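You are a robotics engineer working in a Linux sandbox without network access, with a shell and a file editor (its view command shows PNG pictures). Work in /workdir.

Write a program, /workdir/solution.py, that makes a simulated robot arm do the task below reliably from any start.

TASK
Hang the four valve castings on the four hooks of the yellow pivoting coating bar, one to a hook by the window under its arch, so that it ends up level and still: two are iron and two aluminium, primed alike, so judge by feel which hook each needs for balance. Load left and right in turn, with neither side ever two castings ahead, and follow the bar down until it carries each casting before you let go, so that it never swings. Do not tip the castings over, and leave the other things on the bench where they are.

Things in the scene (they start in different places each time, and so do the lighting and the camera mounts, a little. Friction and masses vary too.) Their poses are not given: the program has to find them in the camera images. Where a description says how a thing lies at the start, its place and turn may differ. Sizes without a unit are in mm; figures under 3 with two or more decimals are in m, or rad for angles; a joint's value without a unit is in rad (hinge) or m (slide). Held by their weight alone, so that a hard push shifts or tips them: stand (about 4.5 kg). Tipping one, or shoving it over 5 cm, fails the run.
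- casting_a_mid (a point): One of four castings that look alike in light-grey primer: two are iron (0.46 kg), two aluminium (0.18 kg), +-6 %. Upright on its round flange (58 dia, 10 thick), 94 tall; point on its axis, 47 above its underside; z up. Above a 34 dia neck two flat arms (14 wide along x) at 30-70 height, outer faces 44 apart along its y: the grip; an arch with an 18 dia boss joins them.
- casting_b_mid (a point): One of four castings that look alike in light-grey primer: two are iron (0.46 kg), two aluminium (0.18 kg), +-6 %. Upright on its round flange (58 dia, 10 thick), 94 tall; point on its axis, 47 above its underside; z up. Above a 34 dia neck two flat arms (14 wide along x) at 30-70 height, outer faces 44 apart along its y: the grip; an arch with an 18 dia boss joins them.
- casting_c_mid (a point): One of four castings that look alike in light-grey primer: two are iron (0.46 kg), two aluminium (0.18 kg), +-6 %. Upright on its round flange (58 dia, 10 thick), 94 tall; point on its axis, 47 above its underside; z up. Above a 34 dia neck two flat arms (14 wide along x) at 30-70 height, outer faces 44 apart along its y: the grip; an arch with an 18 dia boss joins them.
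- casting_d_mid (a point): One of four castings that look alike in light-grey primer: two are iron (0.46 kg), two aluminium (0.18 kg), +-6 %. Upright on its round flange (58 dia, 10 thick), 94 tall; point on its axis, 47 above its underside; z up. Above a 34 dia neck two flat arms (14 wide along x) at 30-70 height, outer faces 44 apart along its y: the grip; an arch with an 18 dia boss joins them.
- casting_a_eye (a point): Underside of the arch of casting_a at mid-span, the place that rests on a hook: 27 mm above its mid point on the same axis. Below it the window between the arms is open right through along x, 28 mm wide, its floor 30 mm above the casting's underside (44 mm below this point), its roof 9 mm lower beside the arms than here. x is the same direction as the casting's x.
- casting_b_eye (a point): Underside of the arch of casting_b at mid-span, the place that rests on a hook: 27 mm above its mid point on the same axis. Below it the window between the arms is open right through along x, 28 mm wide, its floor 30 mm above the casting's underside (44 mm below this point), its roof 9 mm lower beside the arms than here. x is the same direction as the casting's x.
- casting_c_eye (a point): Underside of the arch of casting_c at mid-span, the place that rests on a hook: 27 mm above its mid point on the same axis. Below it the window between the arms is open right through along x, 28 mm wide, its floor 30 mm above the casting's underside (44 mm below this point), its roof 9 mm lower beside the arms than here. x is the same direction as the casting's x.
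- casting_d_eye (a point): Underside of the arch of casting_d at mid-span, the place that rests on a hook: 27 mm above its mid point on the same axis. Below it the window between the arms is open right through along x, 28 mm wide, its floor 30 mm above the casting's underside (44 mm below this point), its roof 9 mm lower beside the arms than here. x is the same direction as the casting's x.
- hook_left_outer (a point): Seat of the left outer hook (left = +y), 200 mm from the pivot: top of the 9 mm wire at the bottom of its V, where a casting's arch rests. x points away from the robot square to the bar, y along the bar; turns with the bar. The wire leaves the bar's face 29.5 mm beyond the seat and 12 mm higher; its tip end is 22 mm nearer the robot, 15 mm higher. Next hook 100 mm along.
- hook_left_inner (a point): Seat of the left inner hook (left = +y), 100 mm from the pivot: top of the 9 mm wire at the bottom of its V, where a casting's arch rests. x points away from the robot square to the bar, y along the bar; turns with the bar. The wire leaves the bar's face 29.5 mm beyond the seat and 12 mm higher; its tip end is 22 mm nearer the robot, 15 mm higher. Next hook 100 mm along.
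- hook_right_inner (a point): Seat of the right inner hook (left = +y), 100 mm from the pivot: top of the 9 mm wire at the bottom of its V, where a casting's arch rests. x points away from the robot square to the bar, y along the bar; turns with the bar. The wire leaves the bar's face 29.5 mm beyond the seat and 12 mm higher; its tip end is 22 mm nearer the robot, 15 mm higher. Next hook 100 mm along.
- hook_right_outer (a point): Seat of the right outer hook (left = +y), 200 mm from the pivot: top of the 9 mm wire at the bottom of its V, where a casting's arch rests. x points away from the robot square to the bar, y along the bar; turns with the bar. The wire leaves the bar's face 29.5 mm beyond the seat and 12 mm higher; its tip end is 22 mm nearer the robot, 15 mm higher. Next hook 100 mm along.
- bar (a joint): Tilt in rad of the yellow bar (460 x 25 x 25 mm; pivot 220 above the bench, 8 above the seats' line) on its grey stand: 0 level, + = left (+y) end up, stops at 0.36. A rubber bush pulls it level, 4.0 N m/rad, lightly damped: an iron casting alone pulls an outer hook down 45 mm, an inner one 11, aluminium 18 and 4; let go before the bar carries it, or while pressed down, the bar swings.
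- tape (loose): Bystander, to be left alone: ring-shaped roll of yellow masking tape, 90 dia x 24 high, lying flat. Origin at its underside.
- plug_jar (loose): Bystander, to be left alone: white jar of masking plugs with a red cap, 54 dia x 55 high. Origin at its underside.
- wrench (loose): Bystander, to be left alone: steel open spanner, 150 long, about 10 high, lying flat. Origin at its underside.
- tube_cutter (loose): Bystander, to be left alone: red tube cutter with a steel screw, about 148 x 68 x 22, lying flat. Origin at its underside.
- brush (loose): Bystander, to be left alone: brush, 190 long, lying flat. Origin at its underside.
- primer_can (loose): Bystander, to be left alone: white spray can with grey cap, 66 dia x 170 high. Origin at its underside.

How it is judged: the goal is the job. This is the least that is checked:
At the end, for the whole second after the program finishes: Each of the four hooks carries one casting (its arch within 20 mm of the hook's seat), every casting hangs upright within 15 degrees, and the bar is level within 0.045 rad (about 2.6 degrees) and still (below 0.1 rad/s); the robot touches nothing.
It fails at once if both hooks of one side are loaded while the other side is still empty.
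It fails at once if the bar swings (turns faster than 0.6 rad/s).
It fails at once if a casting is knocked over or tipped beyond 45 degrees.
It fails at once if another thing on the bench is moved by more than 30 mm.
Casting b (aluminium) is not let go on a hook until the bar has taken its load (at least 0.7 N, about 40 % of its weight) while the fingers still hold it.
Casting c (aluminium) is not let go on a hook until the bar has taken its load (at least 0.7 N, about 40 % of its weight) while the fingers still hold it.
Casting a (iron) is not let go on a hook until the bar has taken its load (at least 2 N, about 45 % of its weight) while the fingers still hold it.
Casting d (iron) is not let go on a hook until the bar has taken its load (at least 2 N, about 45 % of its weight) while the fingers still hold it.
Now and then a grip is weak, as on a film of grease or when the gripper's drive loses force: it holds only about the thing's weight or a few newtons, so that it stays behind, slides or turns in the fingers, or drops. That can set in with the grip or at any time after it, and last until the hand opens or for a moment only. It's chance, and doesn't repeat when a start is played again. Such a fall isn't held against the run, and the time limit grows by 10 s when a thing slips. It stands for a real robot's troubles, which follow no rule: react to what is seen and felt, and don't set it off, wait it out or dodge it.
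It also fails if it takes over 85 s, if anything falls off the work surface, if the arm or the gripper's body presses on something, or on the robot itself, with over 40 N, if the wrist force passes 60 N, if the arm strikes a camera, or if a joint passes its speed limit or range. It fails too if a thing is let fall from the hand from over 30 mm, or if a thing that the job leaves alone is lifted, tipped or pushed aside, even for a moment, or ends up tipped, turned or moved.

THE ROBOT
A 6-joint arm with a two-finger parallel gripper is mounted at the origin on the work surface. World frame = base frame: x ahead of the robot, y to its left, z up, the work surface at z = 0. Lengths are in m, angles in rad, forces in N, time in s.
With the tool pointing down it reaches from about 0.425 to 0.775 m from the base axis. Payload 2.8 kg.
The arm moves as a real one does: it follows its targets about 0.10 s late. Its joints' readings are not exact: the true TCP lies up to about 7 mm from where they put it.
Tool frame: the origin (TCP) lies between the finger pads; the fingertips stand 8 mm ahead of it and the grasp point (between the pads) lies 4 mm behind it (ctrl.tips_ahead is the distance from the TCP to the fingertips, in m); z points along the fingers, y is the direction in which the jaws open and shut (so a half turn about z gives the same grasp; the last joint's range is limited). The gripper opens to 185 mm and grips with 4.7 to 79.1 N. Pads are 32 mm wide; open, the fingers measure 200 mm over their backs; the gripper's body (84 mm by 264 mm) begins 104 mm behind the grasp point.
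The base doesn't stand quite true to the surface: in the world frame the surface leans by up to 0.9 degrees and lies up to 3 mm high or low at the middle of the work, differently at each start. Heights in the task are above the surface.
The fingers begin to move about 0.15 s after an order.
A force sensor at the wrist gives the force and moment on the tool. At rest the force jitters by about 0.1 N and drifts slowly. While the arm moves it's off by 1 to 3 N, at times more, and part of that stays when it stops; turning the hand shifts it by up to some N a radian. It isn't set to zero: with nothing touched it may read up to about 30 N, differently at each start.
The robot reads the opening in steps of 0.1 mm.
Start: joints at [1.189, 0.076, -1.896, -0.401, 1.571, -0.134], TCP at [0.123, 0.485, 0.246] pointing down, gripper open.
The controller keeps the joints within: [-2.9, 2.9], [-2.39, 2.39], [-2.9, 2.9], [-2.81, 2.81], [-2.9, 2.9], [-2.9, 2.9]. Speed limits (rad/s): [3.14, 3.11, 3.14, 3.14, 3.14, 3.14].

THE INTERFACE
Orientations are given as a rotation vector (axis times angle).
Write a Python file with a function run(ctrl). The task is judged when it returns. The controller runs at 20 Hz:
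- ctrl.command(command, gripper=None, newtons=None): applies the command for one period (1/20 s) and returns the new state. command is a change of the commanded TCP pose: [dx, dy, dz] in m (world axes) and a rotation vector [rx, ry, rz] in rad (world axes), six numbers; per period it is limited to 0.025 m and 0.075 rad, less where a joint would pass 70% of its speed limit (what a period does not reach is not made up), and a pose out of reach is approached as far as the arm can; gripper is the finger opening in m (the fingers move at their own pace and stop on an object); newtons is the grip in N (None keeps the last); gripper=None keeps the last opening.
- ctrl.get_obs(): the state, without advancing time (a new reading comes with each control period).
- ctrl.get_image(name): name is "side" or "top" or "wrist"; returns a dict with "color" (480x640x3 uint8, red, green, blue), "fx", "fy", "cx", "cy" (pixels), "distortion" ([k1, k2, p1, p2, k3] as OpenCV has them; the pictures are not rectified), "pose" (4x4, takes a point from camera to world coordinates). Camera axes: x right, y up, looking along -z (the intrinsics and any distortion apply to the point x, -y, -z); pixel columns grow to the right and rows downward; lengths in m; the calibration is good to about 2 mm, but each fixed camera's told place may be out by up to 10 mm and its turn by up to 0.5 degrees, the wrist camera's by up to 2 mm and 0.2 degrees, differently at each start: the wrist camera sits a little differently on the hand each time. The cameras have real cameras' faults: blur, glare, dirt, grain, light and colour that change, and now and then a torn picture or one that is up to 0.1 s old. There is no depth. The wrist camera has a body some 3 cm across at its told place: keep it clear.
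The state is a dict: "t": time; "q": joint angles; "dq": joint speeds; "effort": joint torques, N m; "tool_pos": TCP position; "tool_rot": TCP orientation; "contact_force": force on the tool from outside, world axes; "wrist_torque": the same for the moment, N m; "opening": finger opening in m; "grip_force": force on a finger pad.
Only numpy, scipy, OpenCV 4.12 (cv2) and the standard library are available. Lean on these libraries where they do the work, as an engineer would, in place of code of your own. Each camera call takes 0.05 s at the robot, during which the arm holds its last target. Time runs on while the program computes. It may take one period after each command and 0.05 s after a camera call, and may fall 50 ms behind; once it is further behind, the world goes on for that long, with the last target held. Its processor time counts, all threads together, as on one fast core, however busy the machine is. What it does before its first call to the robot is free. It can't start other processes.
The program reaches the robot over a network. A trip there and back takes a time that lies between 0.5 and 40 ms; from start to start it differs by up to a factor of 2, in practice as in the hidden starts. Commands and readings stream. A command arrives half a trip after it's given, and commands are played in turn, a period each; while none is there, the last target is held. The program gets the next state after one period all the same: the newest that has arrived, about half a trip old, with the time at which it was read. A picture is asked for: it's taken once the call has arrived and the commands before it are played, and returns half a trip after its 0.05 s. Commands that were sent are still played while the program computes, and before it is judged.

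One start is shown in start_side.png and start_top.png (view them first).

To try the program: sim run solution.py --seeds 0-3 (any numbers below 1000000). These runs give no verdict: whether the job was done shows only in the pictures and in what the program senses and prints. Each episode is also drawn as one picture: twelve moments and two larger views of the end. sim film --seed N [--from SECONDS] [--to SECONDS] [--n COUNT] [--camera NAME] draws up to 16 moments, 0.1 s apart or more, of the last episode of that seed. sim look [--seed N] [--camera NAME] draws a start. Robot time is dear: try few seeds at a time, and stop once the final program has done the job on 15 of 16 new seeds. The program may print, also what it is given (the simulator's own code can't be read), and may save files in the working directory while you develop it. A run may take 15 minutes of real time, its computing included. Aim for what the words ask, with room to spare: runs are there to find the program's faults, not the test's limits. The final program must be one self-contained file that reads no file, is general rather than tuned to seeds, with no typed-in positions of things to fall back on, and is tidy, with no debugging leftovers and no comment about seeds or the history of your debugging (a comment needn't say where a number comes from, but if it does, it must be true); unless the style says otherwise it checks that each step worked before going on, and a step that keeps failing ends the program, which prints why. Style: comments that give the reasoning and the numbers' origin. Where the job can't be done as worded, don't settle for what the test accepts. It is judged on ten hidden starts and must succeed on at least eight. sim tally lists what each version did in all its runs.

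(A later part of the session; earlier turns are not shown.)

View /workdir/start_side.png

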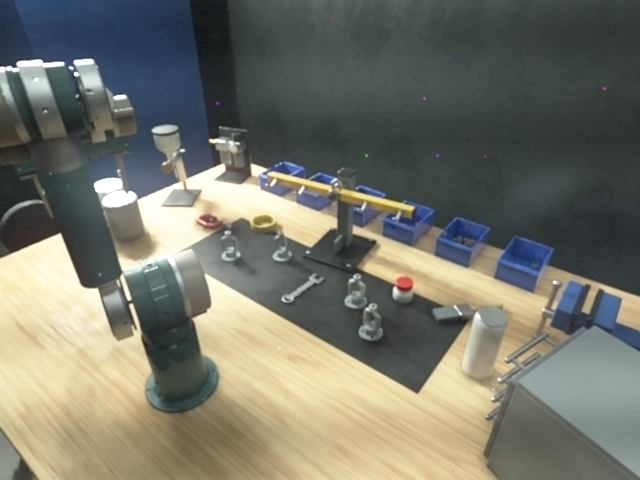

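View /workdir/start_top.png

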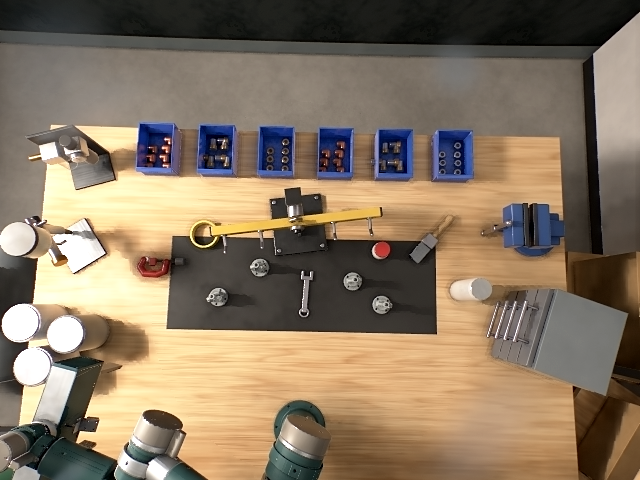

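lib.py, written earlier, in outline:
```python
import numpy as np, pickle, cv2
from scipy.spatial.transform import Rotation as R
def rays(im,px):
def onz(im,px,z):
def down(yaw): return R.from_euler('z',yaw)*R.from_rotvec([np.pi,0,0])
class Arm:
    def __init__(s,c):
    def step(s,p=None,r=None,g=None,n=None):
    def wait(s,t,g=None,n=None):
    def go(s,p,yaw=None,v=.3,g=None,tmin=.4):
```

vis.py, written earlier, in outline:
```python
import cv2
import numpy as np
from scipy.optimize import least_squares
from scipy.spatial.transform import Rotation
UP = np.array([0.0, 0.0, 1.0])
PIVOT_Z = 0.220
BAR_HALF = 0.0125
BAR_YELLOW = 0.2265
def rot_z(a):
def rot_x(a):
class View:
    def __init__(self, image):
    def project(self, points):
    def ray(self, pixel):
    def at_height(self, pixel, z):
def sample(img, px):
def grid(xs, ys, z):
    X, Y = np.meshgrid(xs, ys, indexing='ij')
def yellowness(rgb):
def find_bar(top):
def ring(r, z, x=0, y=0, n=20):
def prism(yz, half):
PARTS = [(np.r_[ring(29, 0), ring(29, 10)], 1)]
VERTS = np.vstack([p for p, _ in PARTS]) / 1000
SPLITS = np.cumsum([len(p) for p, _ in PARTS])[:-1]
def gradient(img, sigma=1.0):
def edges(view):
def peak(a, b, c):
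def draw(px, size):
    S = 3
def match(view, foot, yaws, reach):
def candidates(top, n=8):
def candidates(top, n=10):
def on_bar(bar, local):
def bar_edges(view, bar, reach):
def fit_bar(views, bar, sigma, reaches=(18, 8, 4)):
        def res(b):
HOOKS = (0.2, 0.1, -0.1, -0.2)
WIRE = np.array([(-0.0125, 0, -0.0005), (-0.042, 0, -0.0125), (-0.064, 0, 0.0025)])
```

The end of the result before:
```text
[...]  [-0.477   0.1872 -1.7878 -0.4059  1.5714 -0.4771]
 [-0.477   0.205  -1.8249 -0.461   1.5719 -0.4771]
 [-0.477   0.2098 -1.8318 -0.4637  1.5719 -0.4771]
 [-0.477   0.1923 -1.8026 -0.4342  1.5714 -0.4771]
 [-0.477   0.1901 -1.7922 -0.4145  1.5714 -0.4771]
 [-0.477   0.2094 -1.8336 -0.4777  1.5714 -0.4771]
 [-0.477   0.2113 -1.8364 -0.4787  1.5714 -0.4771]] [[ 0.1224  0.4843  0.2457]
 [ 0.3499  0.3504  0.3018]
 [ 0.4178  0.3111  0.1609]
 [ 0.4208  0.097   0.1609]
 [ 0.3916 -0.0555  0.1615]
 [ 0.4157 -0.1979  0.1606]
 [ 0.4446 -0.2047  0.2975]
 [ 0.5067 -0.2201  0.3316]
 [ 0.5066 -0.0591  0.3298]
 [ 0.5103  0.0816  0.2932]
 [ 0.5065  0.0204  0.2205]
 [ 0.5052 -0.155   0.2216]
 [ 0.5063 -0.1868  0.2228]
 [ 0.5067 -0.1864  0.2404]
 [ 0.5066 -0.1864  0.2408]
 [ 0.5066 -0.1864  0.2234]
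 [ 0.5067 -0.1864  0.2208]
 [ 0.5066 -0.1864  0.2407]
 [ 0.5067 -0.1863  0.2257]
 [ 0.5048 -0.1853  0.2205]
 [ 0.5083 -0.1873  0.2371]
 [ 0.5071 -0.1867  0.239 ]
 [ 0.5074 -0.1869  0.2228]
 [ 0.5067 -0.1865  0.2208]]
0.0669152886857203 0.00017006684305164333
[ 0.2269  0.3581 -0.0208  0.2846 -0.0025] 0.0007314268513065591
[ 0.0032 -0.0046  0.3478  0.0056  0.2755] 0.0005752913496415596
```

```bash
cd /workdir; cat lib.py > p2.py; cat >> p2.py <<'E'
def run(c):
    global down
    a=Arm(c);d0=down
    def pose(az,r,z,dy,ph):
        global down
        down=lambda y: R.from_euler('z',y)*R.from_euler('y',-np.radians(ph))*R.from_rotvec([np.pi,0,0])
        a.go([r*np.cos(az),r*np.sin(az),z],az+dy,v=.3,g=.06);a.wait(.3);a.snap('side')
        print(r,z,ph,a.o['q'].round(2),((a.o['tool_pos']-a.p)*1e3).round(1),a.o['effort'].round(0),a.o['contact_force'].round(1))
    pose(.5,.48,.3,0,0);pose(-.1,.46,.3,0,0);pose(-.7,.48,.25,0,0)
    pose(-.7,.48,.05,0,0);pose(-.7,.48,.05,0,15);pose(-.7,.48,.05,0,25);pose(-.7,.48,.05,.4,25);pose(-.7,.48,.05,0,35);pose(-.7,.45,.05,0,35);pose(-.7,.48,.2,0,35);pose(-.7,.48,.2,-.5,20);pose(-.7,.48,.2,.5,20)
    pickle.dump((a.log,a.ims),open('d/p2.pkl','wb'))
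E
sim run p2.py --seeds 0;python3 -c "
from lib import *
L,I=pickle.load(open('d/p2.pkl','rb'))
im=[i['color'][...,::-1] for i in I][3:]
cv2.imwrite('m.png',np.vstack([np.hstack(im[k:k+3]) for k in (0,3,6)]))"
```

View /workdir/m.png

```text
seed 0: stopped at 10.55 s: the arm or the gripper's body pressed on something with over 40 N (10.55 s)
  peaks (forces smoothed over 0.04 s; joint_speed as a share of its limit): {'wrist_N': 19.33, 'joint_speed': 0.69}
  printed:
    0.48 0.3 0 [ 0.36 -0.03 -1.8  -0.2   1.57 -0.14] [-0.1  0.3  0.7] [-3. -8. 26. -3. -0.  1.] [ 12.4   9.5 -22.7]
    0.46 0.3 0 [-0.25 -0.08 -1.85 -0.2   1.57 -0.14] [-0.5  0.4  0.5] [-2. -7. 26. -8. -0. -1.] [ 14.4   4.2 -22.4]
    0.48 0.25 0 [-0.84  0.01 -1.95 -0.39  1.57 -0.14] [-0.   0.5  0.8] [ -2. -10.  25.  -8.   0.   1.] [ 12.4  -0.4 -22.5]
    0.48 0.05 0 [-0.84  0.49 -2.32 -1.24  1.57 -0.14] [ 0.8 -0.4  0.7] [ -2. -33.   4.  -8.  -0.   1.] [ 12.7  -0.7 -22.4]
    0.48 0.05 15 [-0.86  0.7  -2.55 -1.9   1.61 -0.15] [0.3 0.8 0.1] [ -5. -31.   3.  -8.   1.  -1.] [ 12.2  -0.9 -20. ]
    0.48 0.05 25 [-0.88  1.   -2.65 -2.48  1.64 -0.16] [ 0.8 -0.5  0.3] [ -4. -36.  -7.  -8.   1.  -1.] [ 12.2  -0.5 -18.7]
    0.48 0.05 25 [-0.98  0.91 -2.65 -2.3   1.82 -0.64] [-0.   0.4  1.3] [ -3. -24.   6.  -3.   1.  -1.] [ 13.5   2.7 -18.7]
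seed 0 drawn, picture: /workdir/pics/film_3_0.png
1 run
Traceback (most recent call last):
  File "<string>", line 3, in <module>
    L,I=pickle.load(open('d/p2.pkl','rb'))
                    ~~~~^^^^^^^^^^^^^^^^^
FileNotFoundError: [Errno 2] No such file or directory: 'd/p2.pkl'
```

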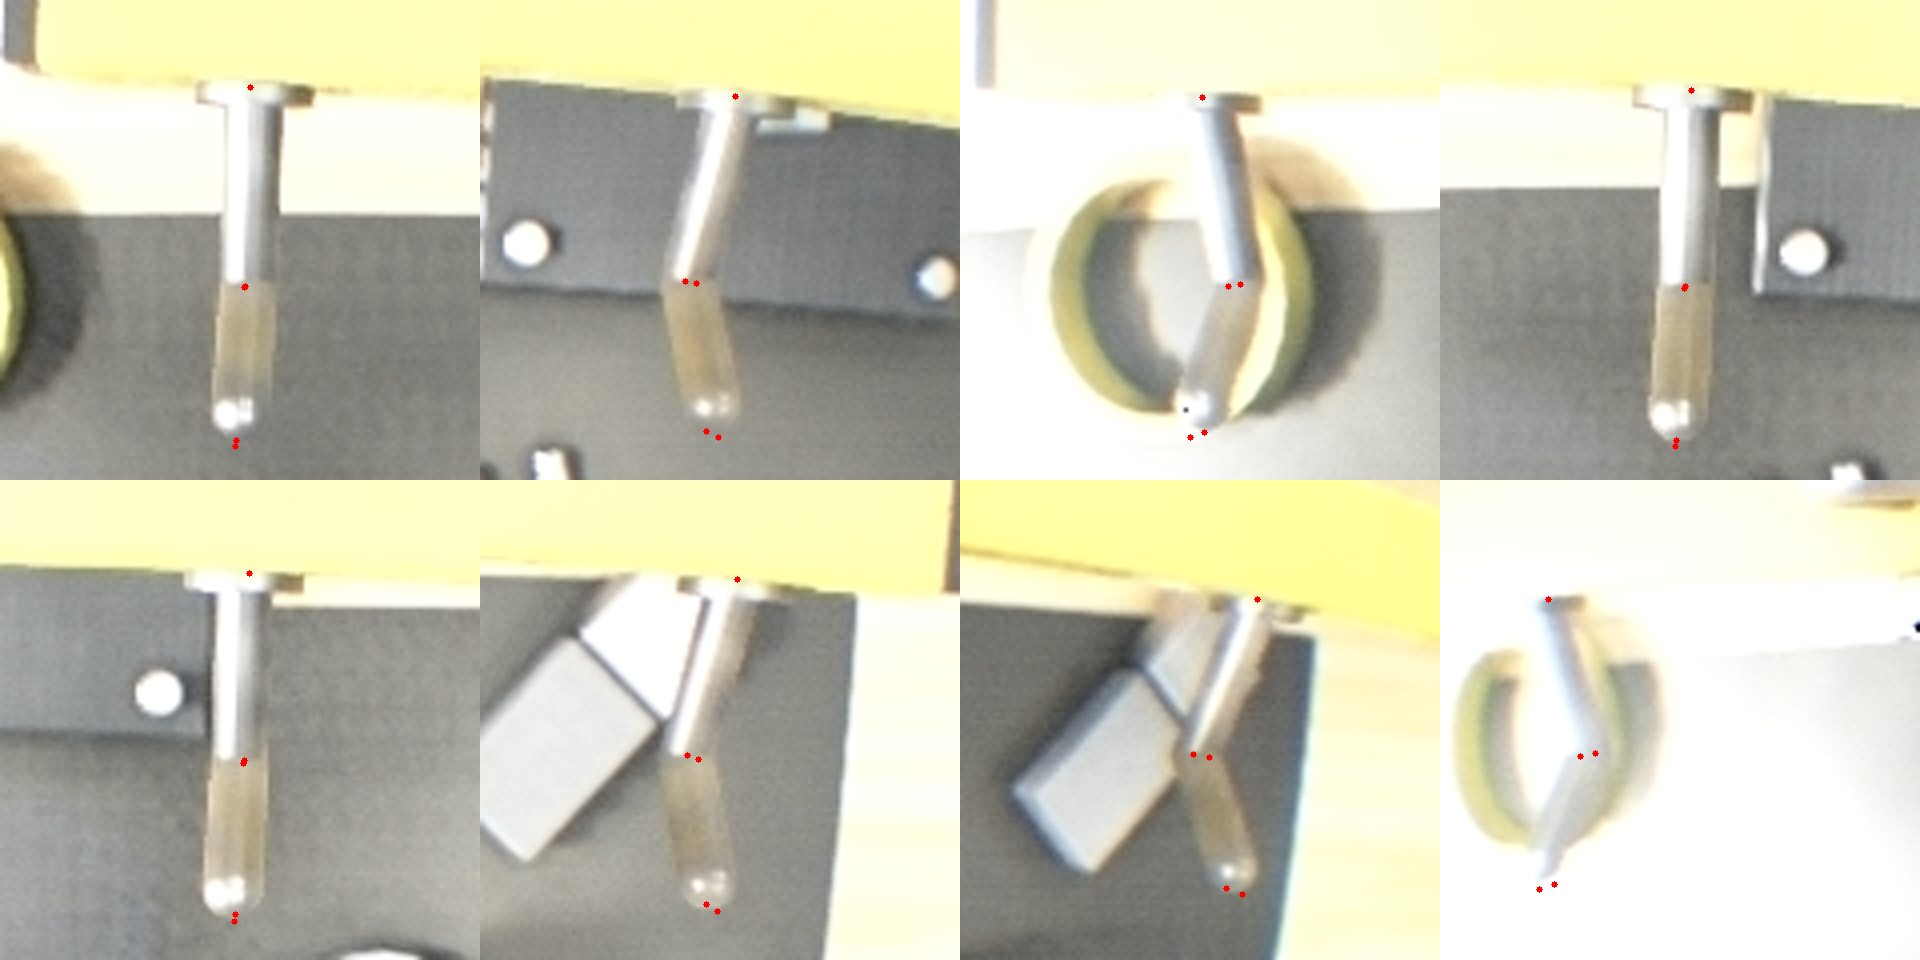

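```bash
cd /workdir; sim film --seed 0 --from 6.5 --to 10.55 --n 6 --camera side
```

View /workdir/pics/film_3_0.png

```text
picture: /workdir/pics/part_0_0.png
```

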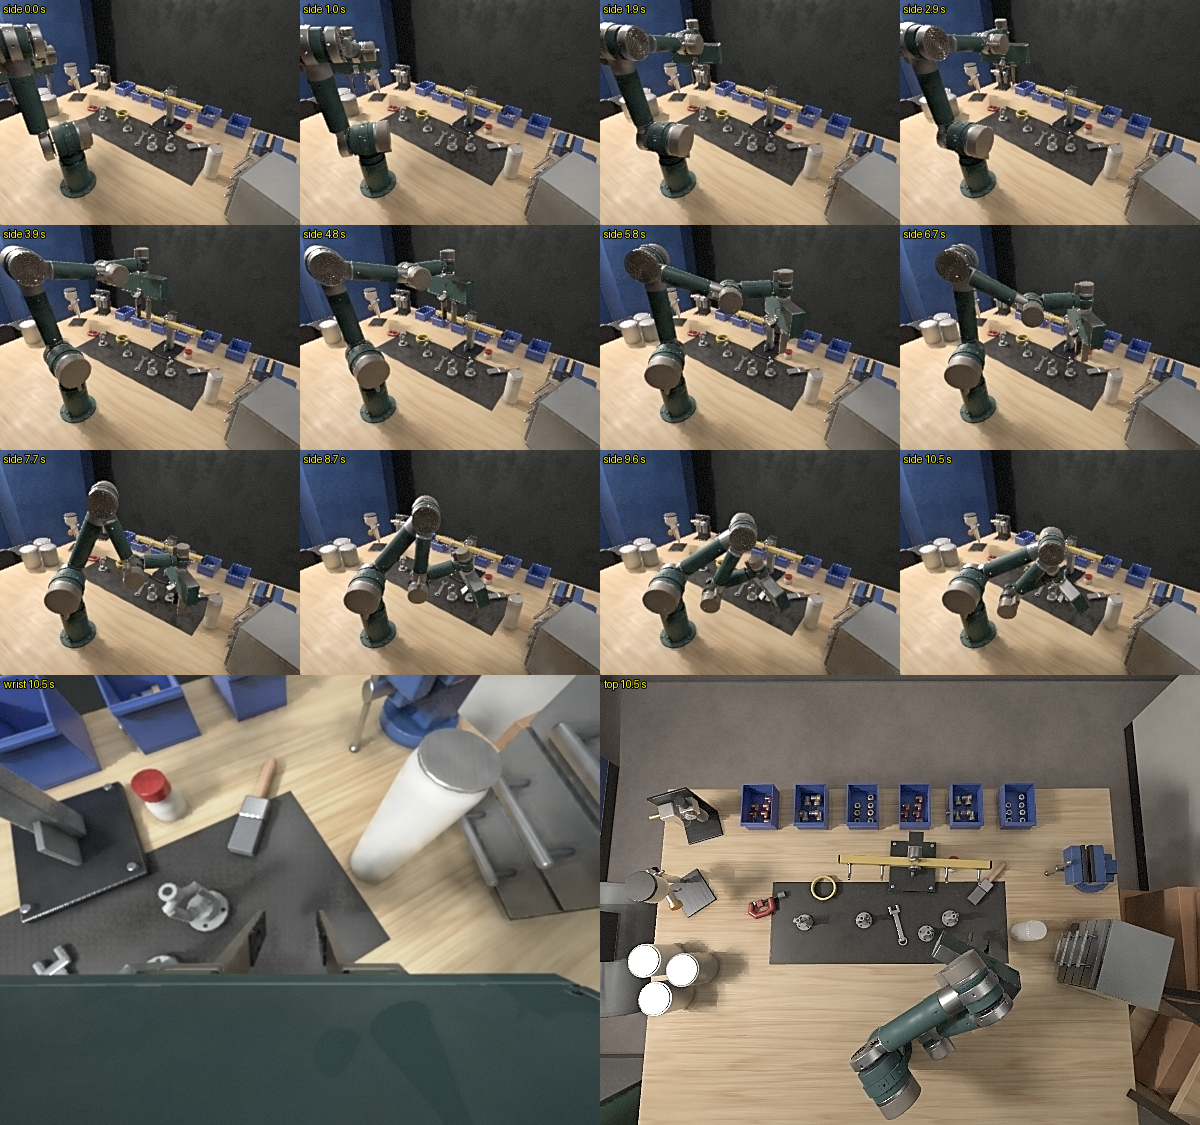

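```bash
cd /workdir; python3 -c "
import cv2,numpy as np
im=[cv2.putText(cv2.resize(cv2.imread(f'tops/{i}.png')[170:350,150:550],None,fx=1.2,fy=1.2),str(i),(5,20),0,.7,(0,0,255),2) for i in list(range(6,40))+[4,5]]
cv2.imwrite('m.png',np.vstack([np.hstack(im[k:k+4]) for k in range(0,36,4)]))"
```

View /workdir/m.png

View /workdir/pics/part_0_0.png

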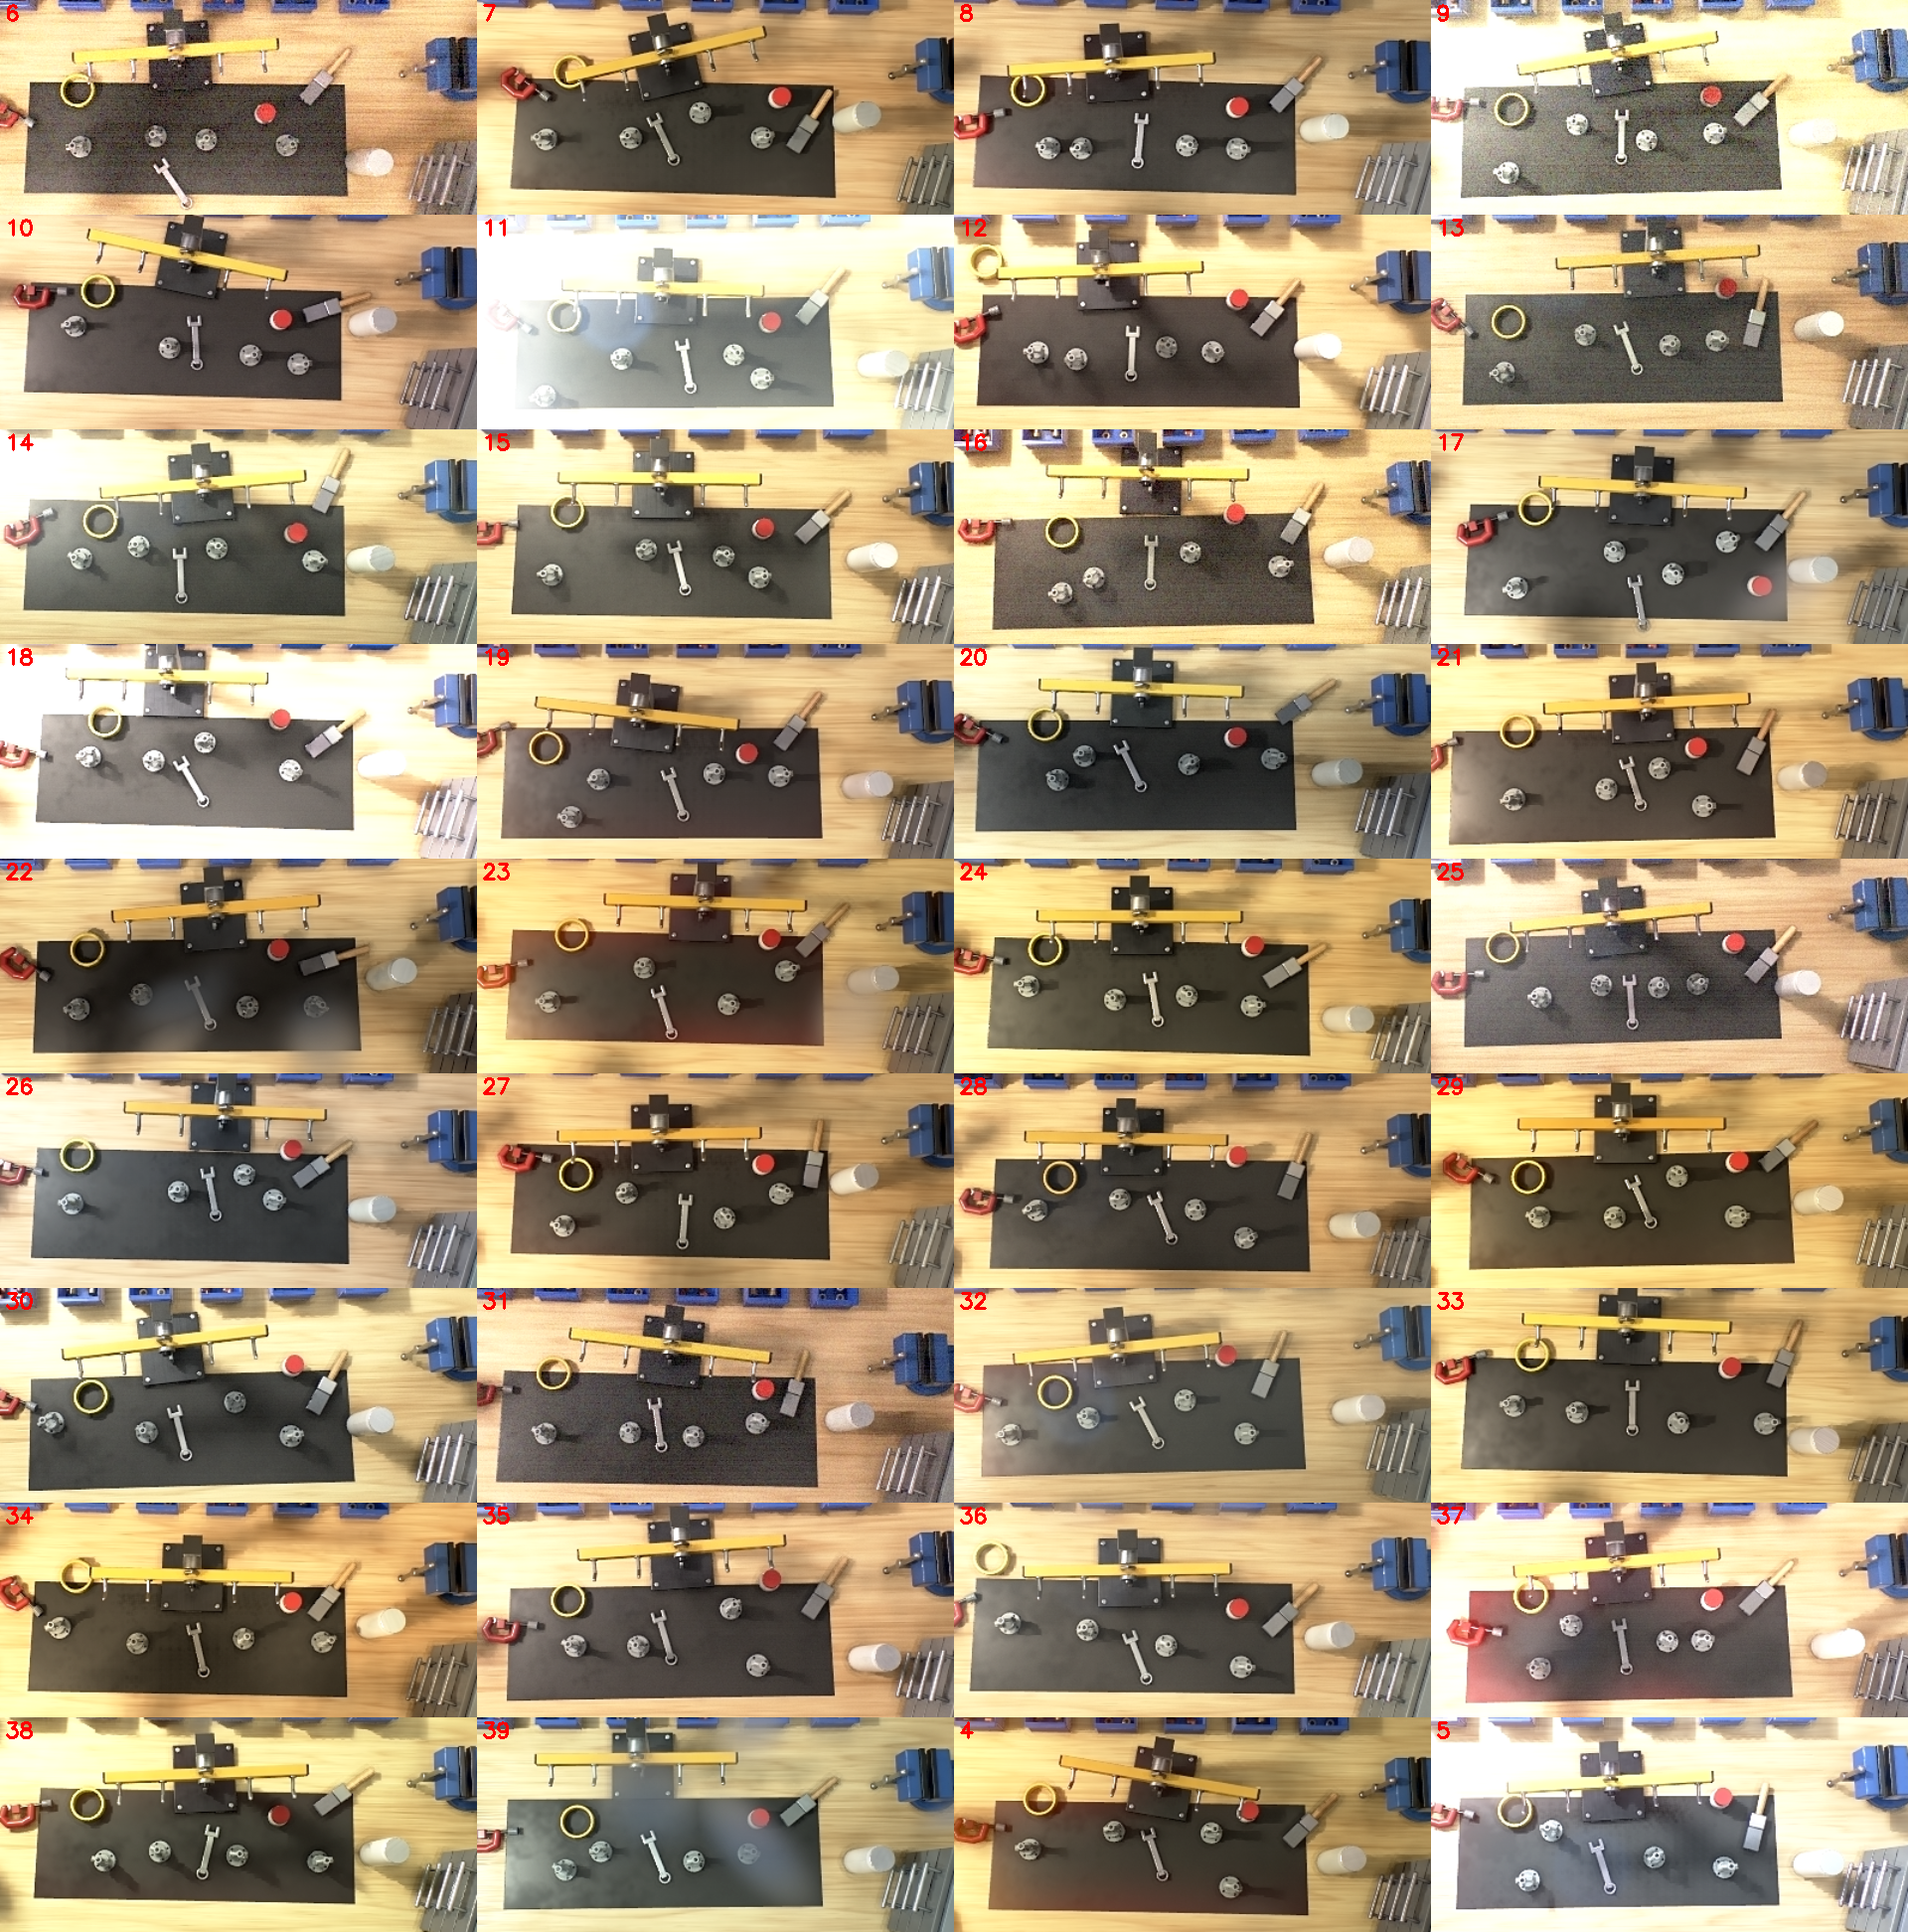

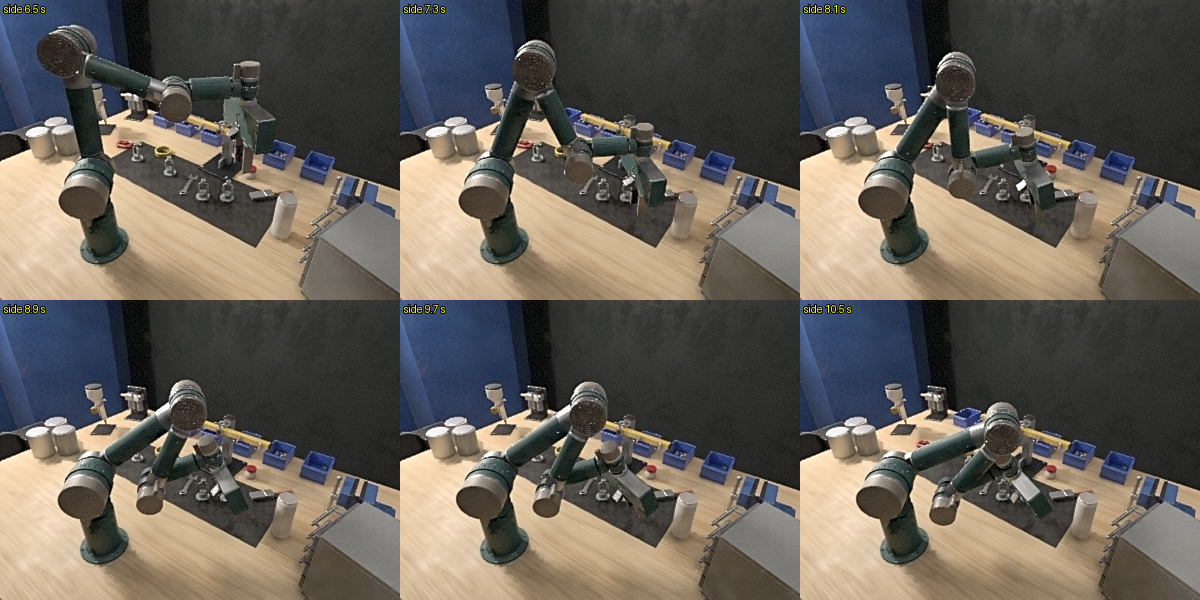

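```bash
cd /workdir; cat > t5.py <<'E'
from vis import *
import pickle,itertools
L,I=pickle.load(open('d/p1.pkl','rb'));D=pickle.load(open('d/p0.pkl','rb'))
out=[]
for im,ob in ((I[10],I[10]['obs']),(D['top'],L[0]),(I[11],I[11]['obs'])):
    v=View(im);Rm=Rotation.from_rotvec(ob['tool_rot']).as_matrix();P=lambda p:v.project(ob['tool_pos']+np.array(p)@Rm.T)
    u=np.clip(P([0,0,-.12]).astype(int)-100,0,[440,280]);o=cv2.resize(v.rgb[u[1]:u[1]+200,u[0]:u[0]+200,::-1],None,fx=3.2,fy=3.2,interpolation=cv2.INTER_CUBIC)
    o=(255*(o/255)**.6).astype(np.uint8)
    Q=lambda p:tuple(np.rint((P(p)-u)*3.2+1).astype(int))
    for z,c in((-.108,(0,0,255)),(-.15,(0,255,255)),(-.215,(255,0,0))):
        cs=[(.042,.132),(.042,-.132),(-.042,-.132),(-.042,.132)]
        for i in range(4): cv2.line(o,Q((*cs[i],z)),Q((*cs[i-1],z)),c)
    for y in(-.05,.05):cv2.circle(o,Q((0,y,.008)),3,(0,255,0))
    cv2.circle(o,Q((.078,.01,-.2)),5,(255,0,255))
    out.append(o)
cv2.imwrite('m.png',np.hstack(out))
q=np.array([l['q'] for l in L]);p=np.array([l['tool_pos'] for l in L]);Z=Rotation.from_rotvec([l['tool_rot'] for l in L]).as_matrix()[:,:,2]
ex=[(.48,.05,0,15,[-.86,.7,-2.55,-1.9]),(.48,.05,0,25,[-.88,1,-2.65,-2.48]),(.48,.05,.4,25,[-.98,.91,-2.65,-2.3]),(.48,.05,0,0,[-.84,.49,-2.32,-1.24])]
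q=np.r_[q[::20,:4],[e[4] for e in ex]];p=np.r_[p[::20],[rot_z(-.7)@[e[0],0,e[1]] for e in ex]];Z=np.r_[Z[::20],[rot_z(-.7+e[2])@[np.sin(np.radians(e[3])),0,-np.cos(np.radians(e[3]))] for e in ex]]
def res(x):
    z0,A,B,Lk,H=x;a=q[:,1];b=a-q[:,2];ph=np.pi/2-(b+q[:,3]);w=p-H*Z
    return np.r_[w[:,0]*np.cos(q[:,0])+w[:,1]*np.sin(q[:,0])-A*np.sin(a)-B*np.sin(b)-Lk*np.cos(ph),w[:,2]-z0-A*np.cos(a)-B*np.cos(b)-Lk*np.sin(ph)]
f=least_squares(res,[.25,.35,.28,.22,.26]);print(f.x,abs(f.fun).max())
E
python3 t5.py
```

View /workdir/m.png

```text
[0.23863829 0.36593182 0.27736445 0.21220858 0.24874178] 0.0024748516495091133
```

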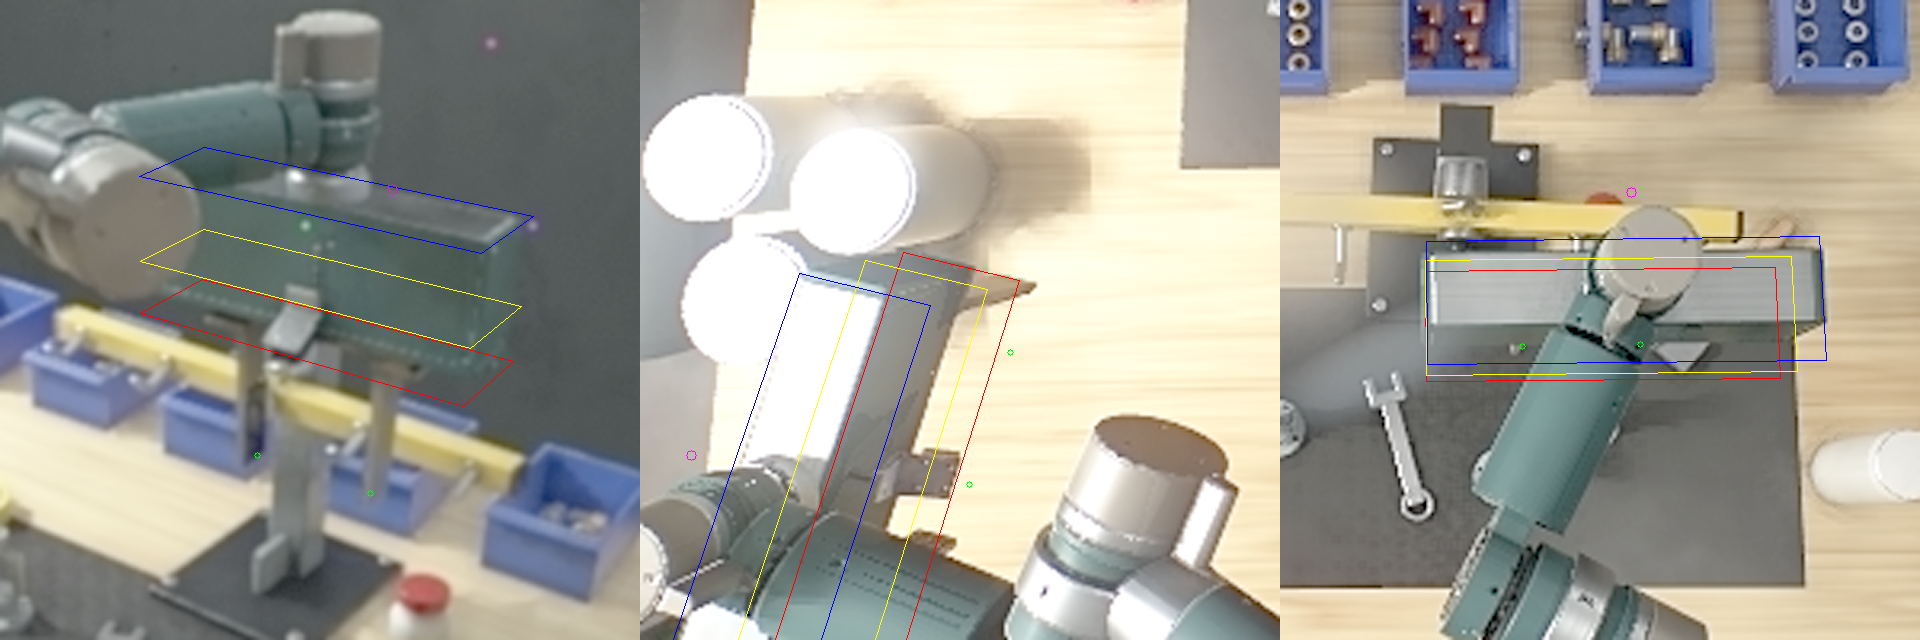

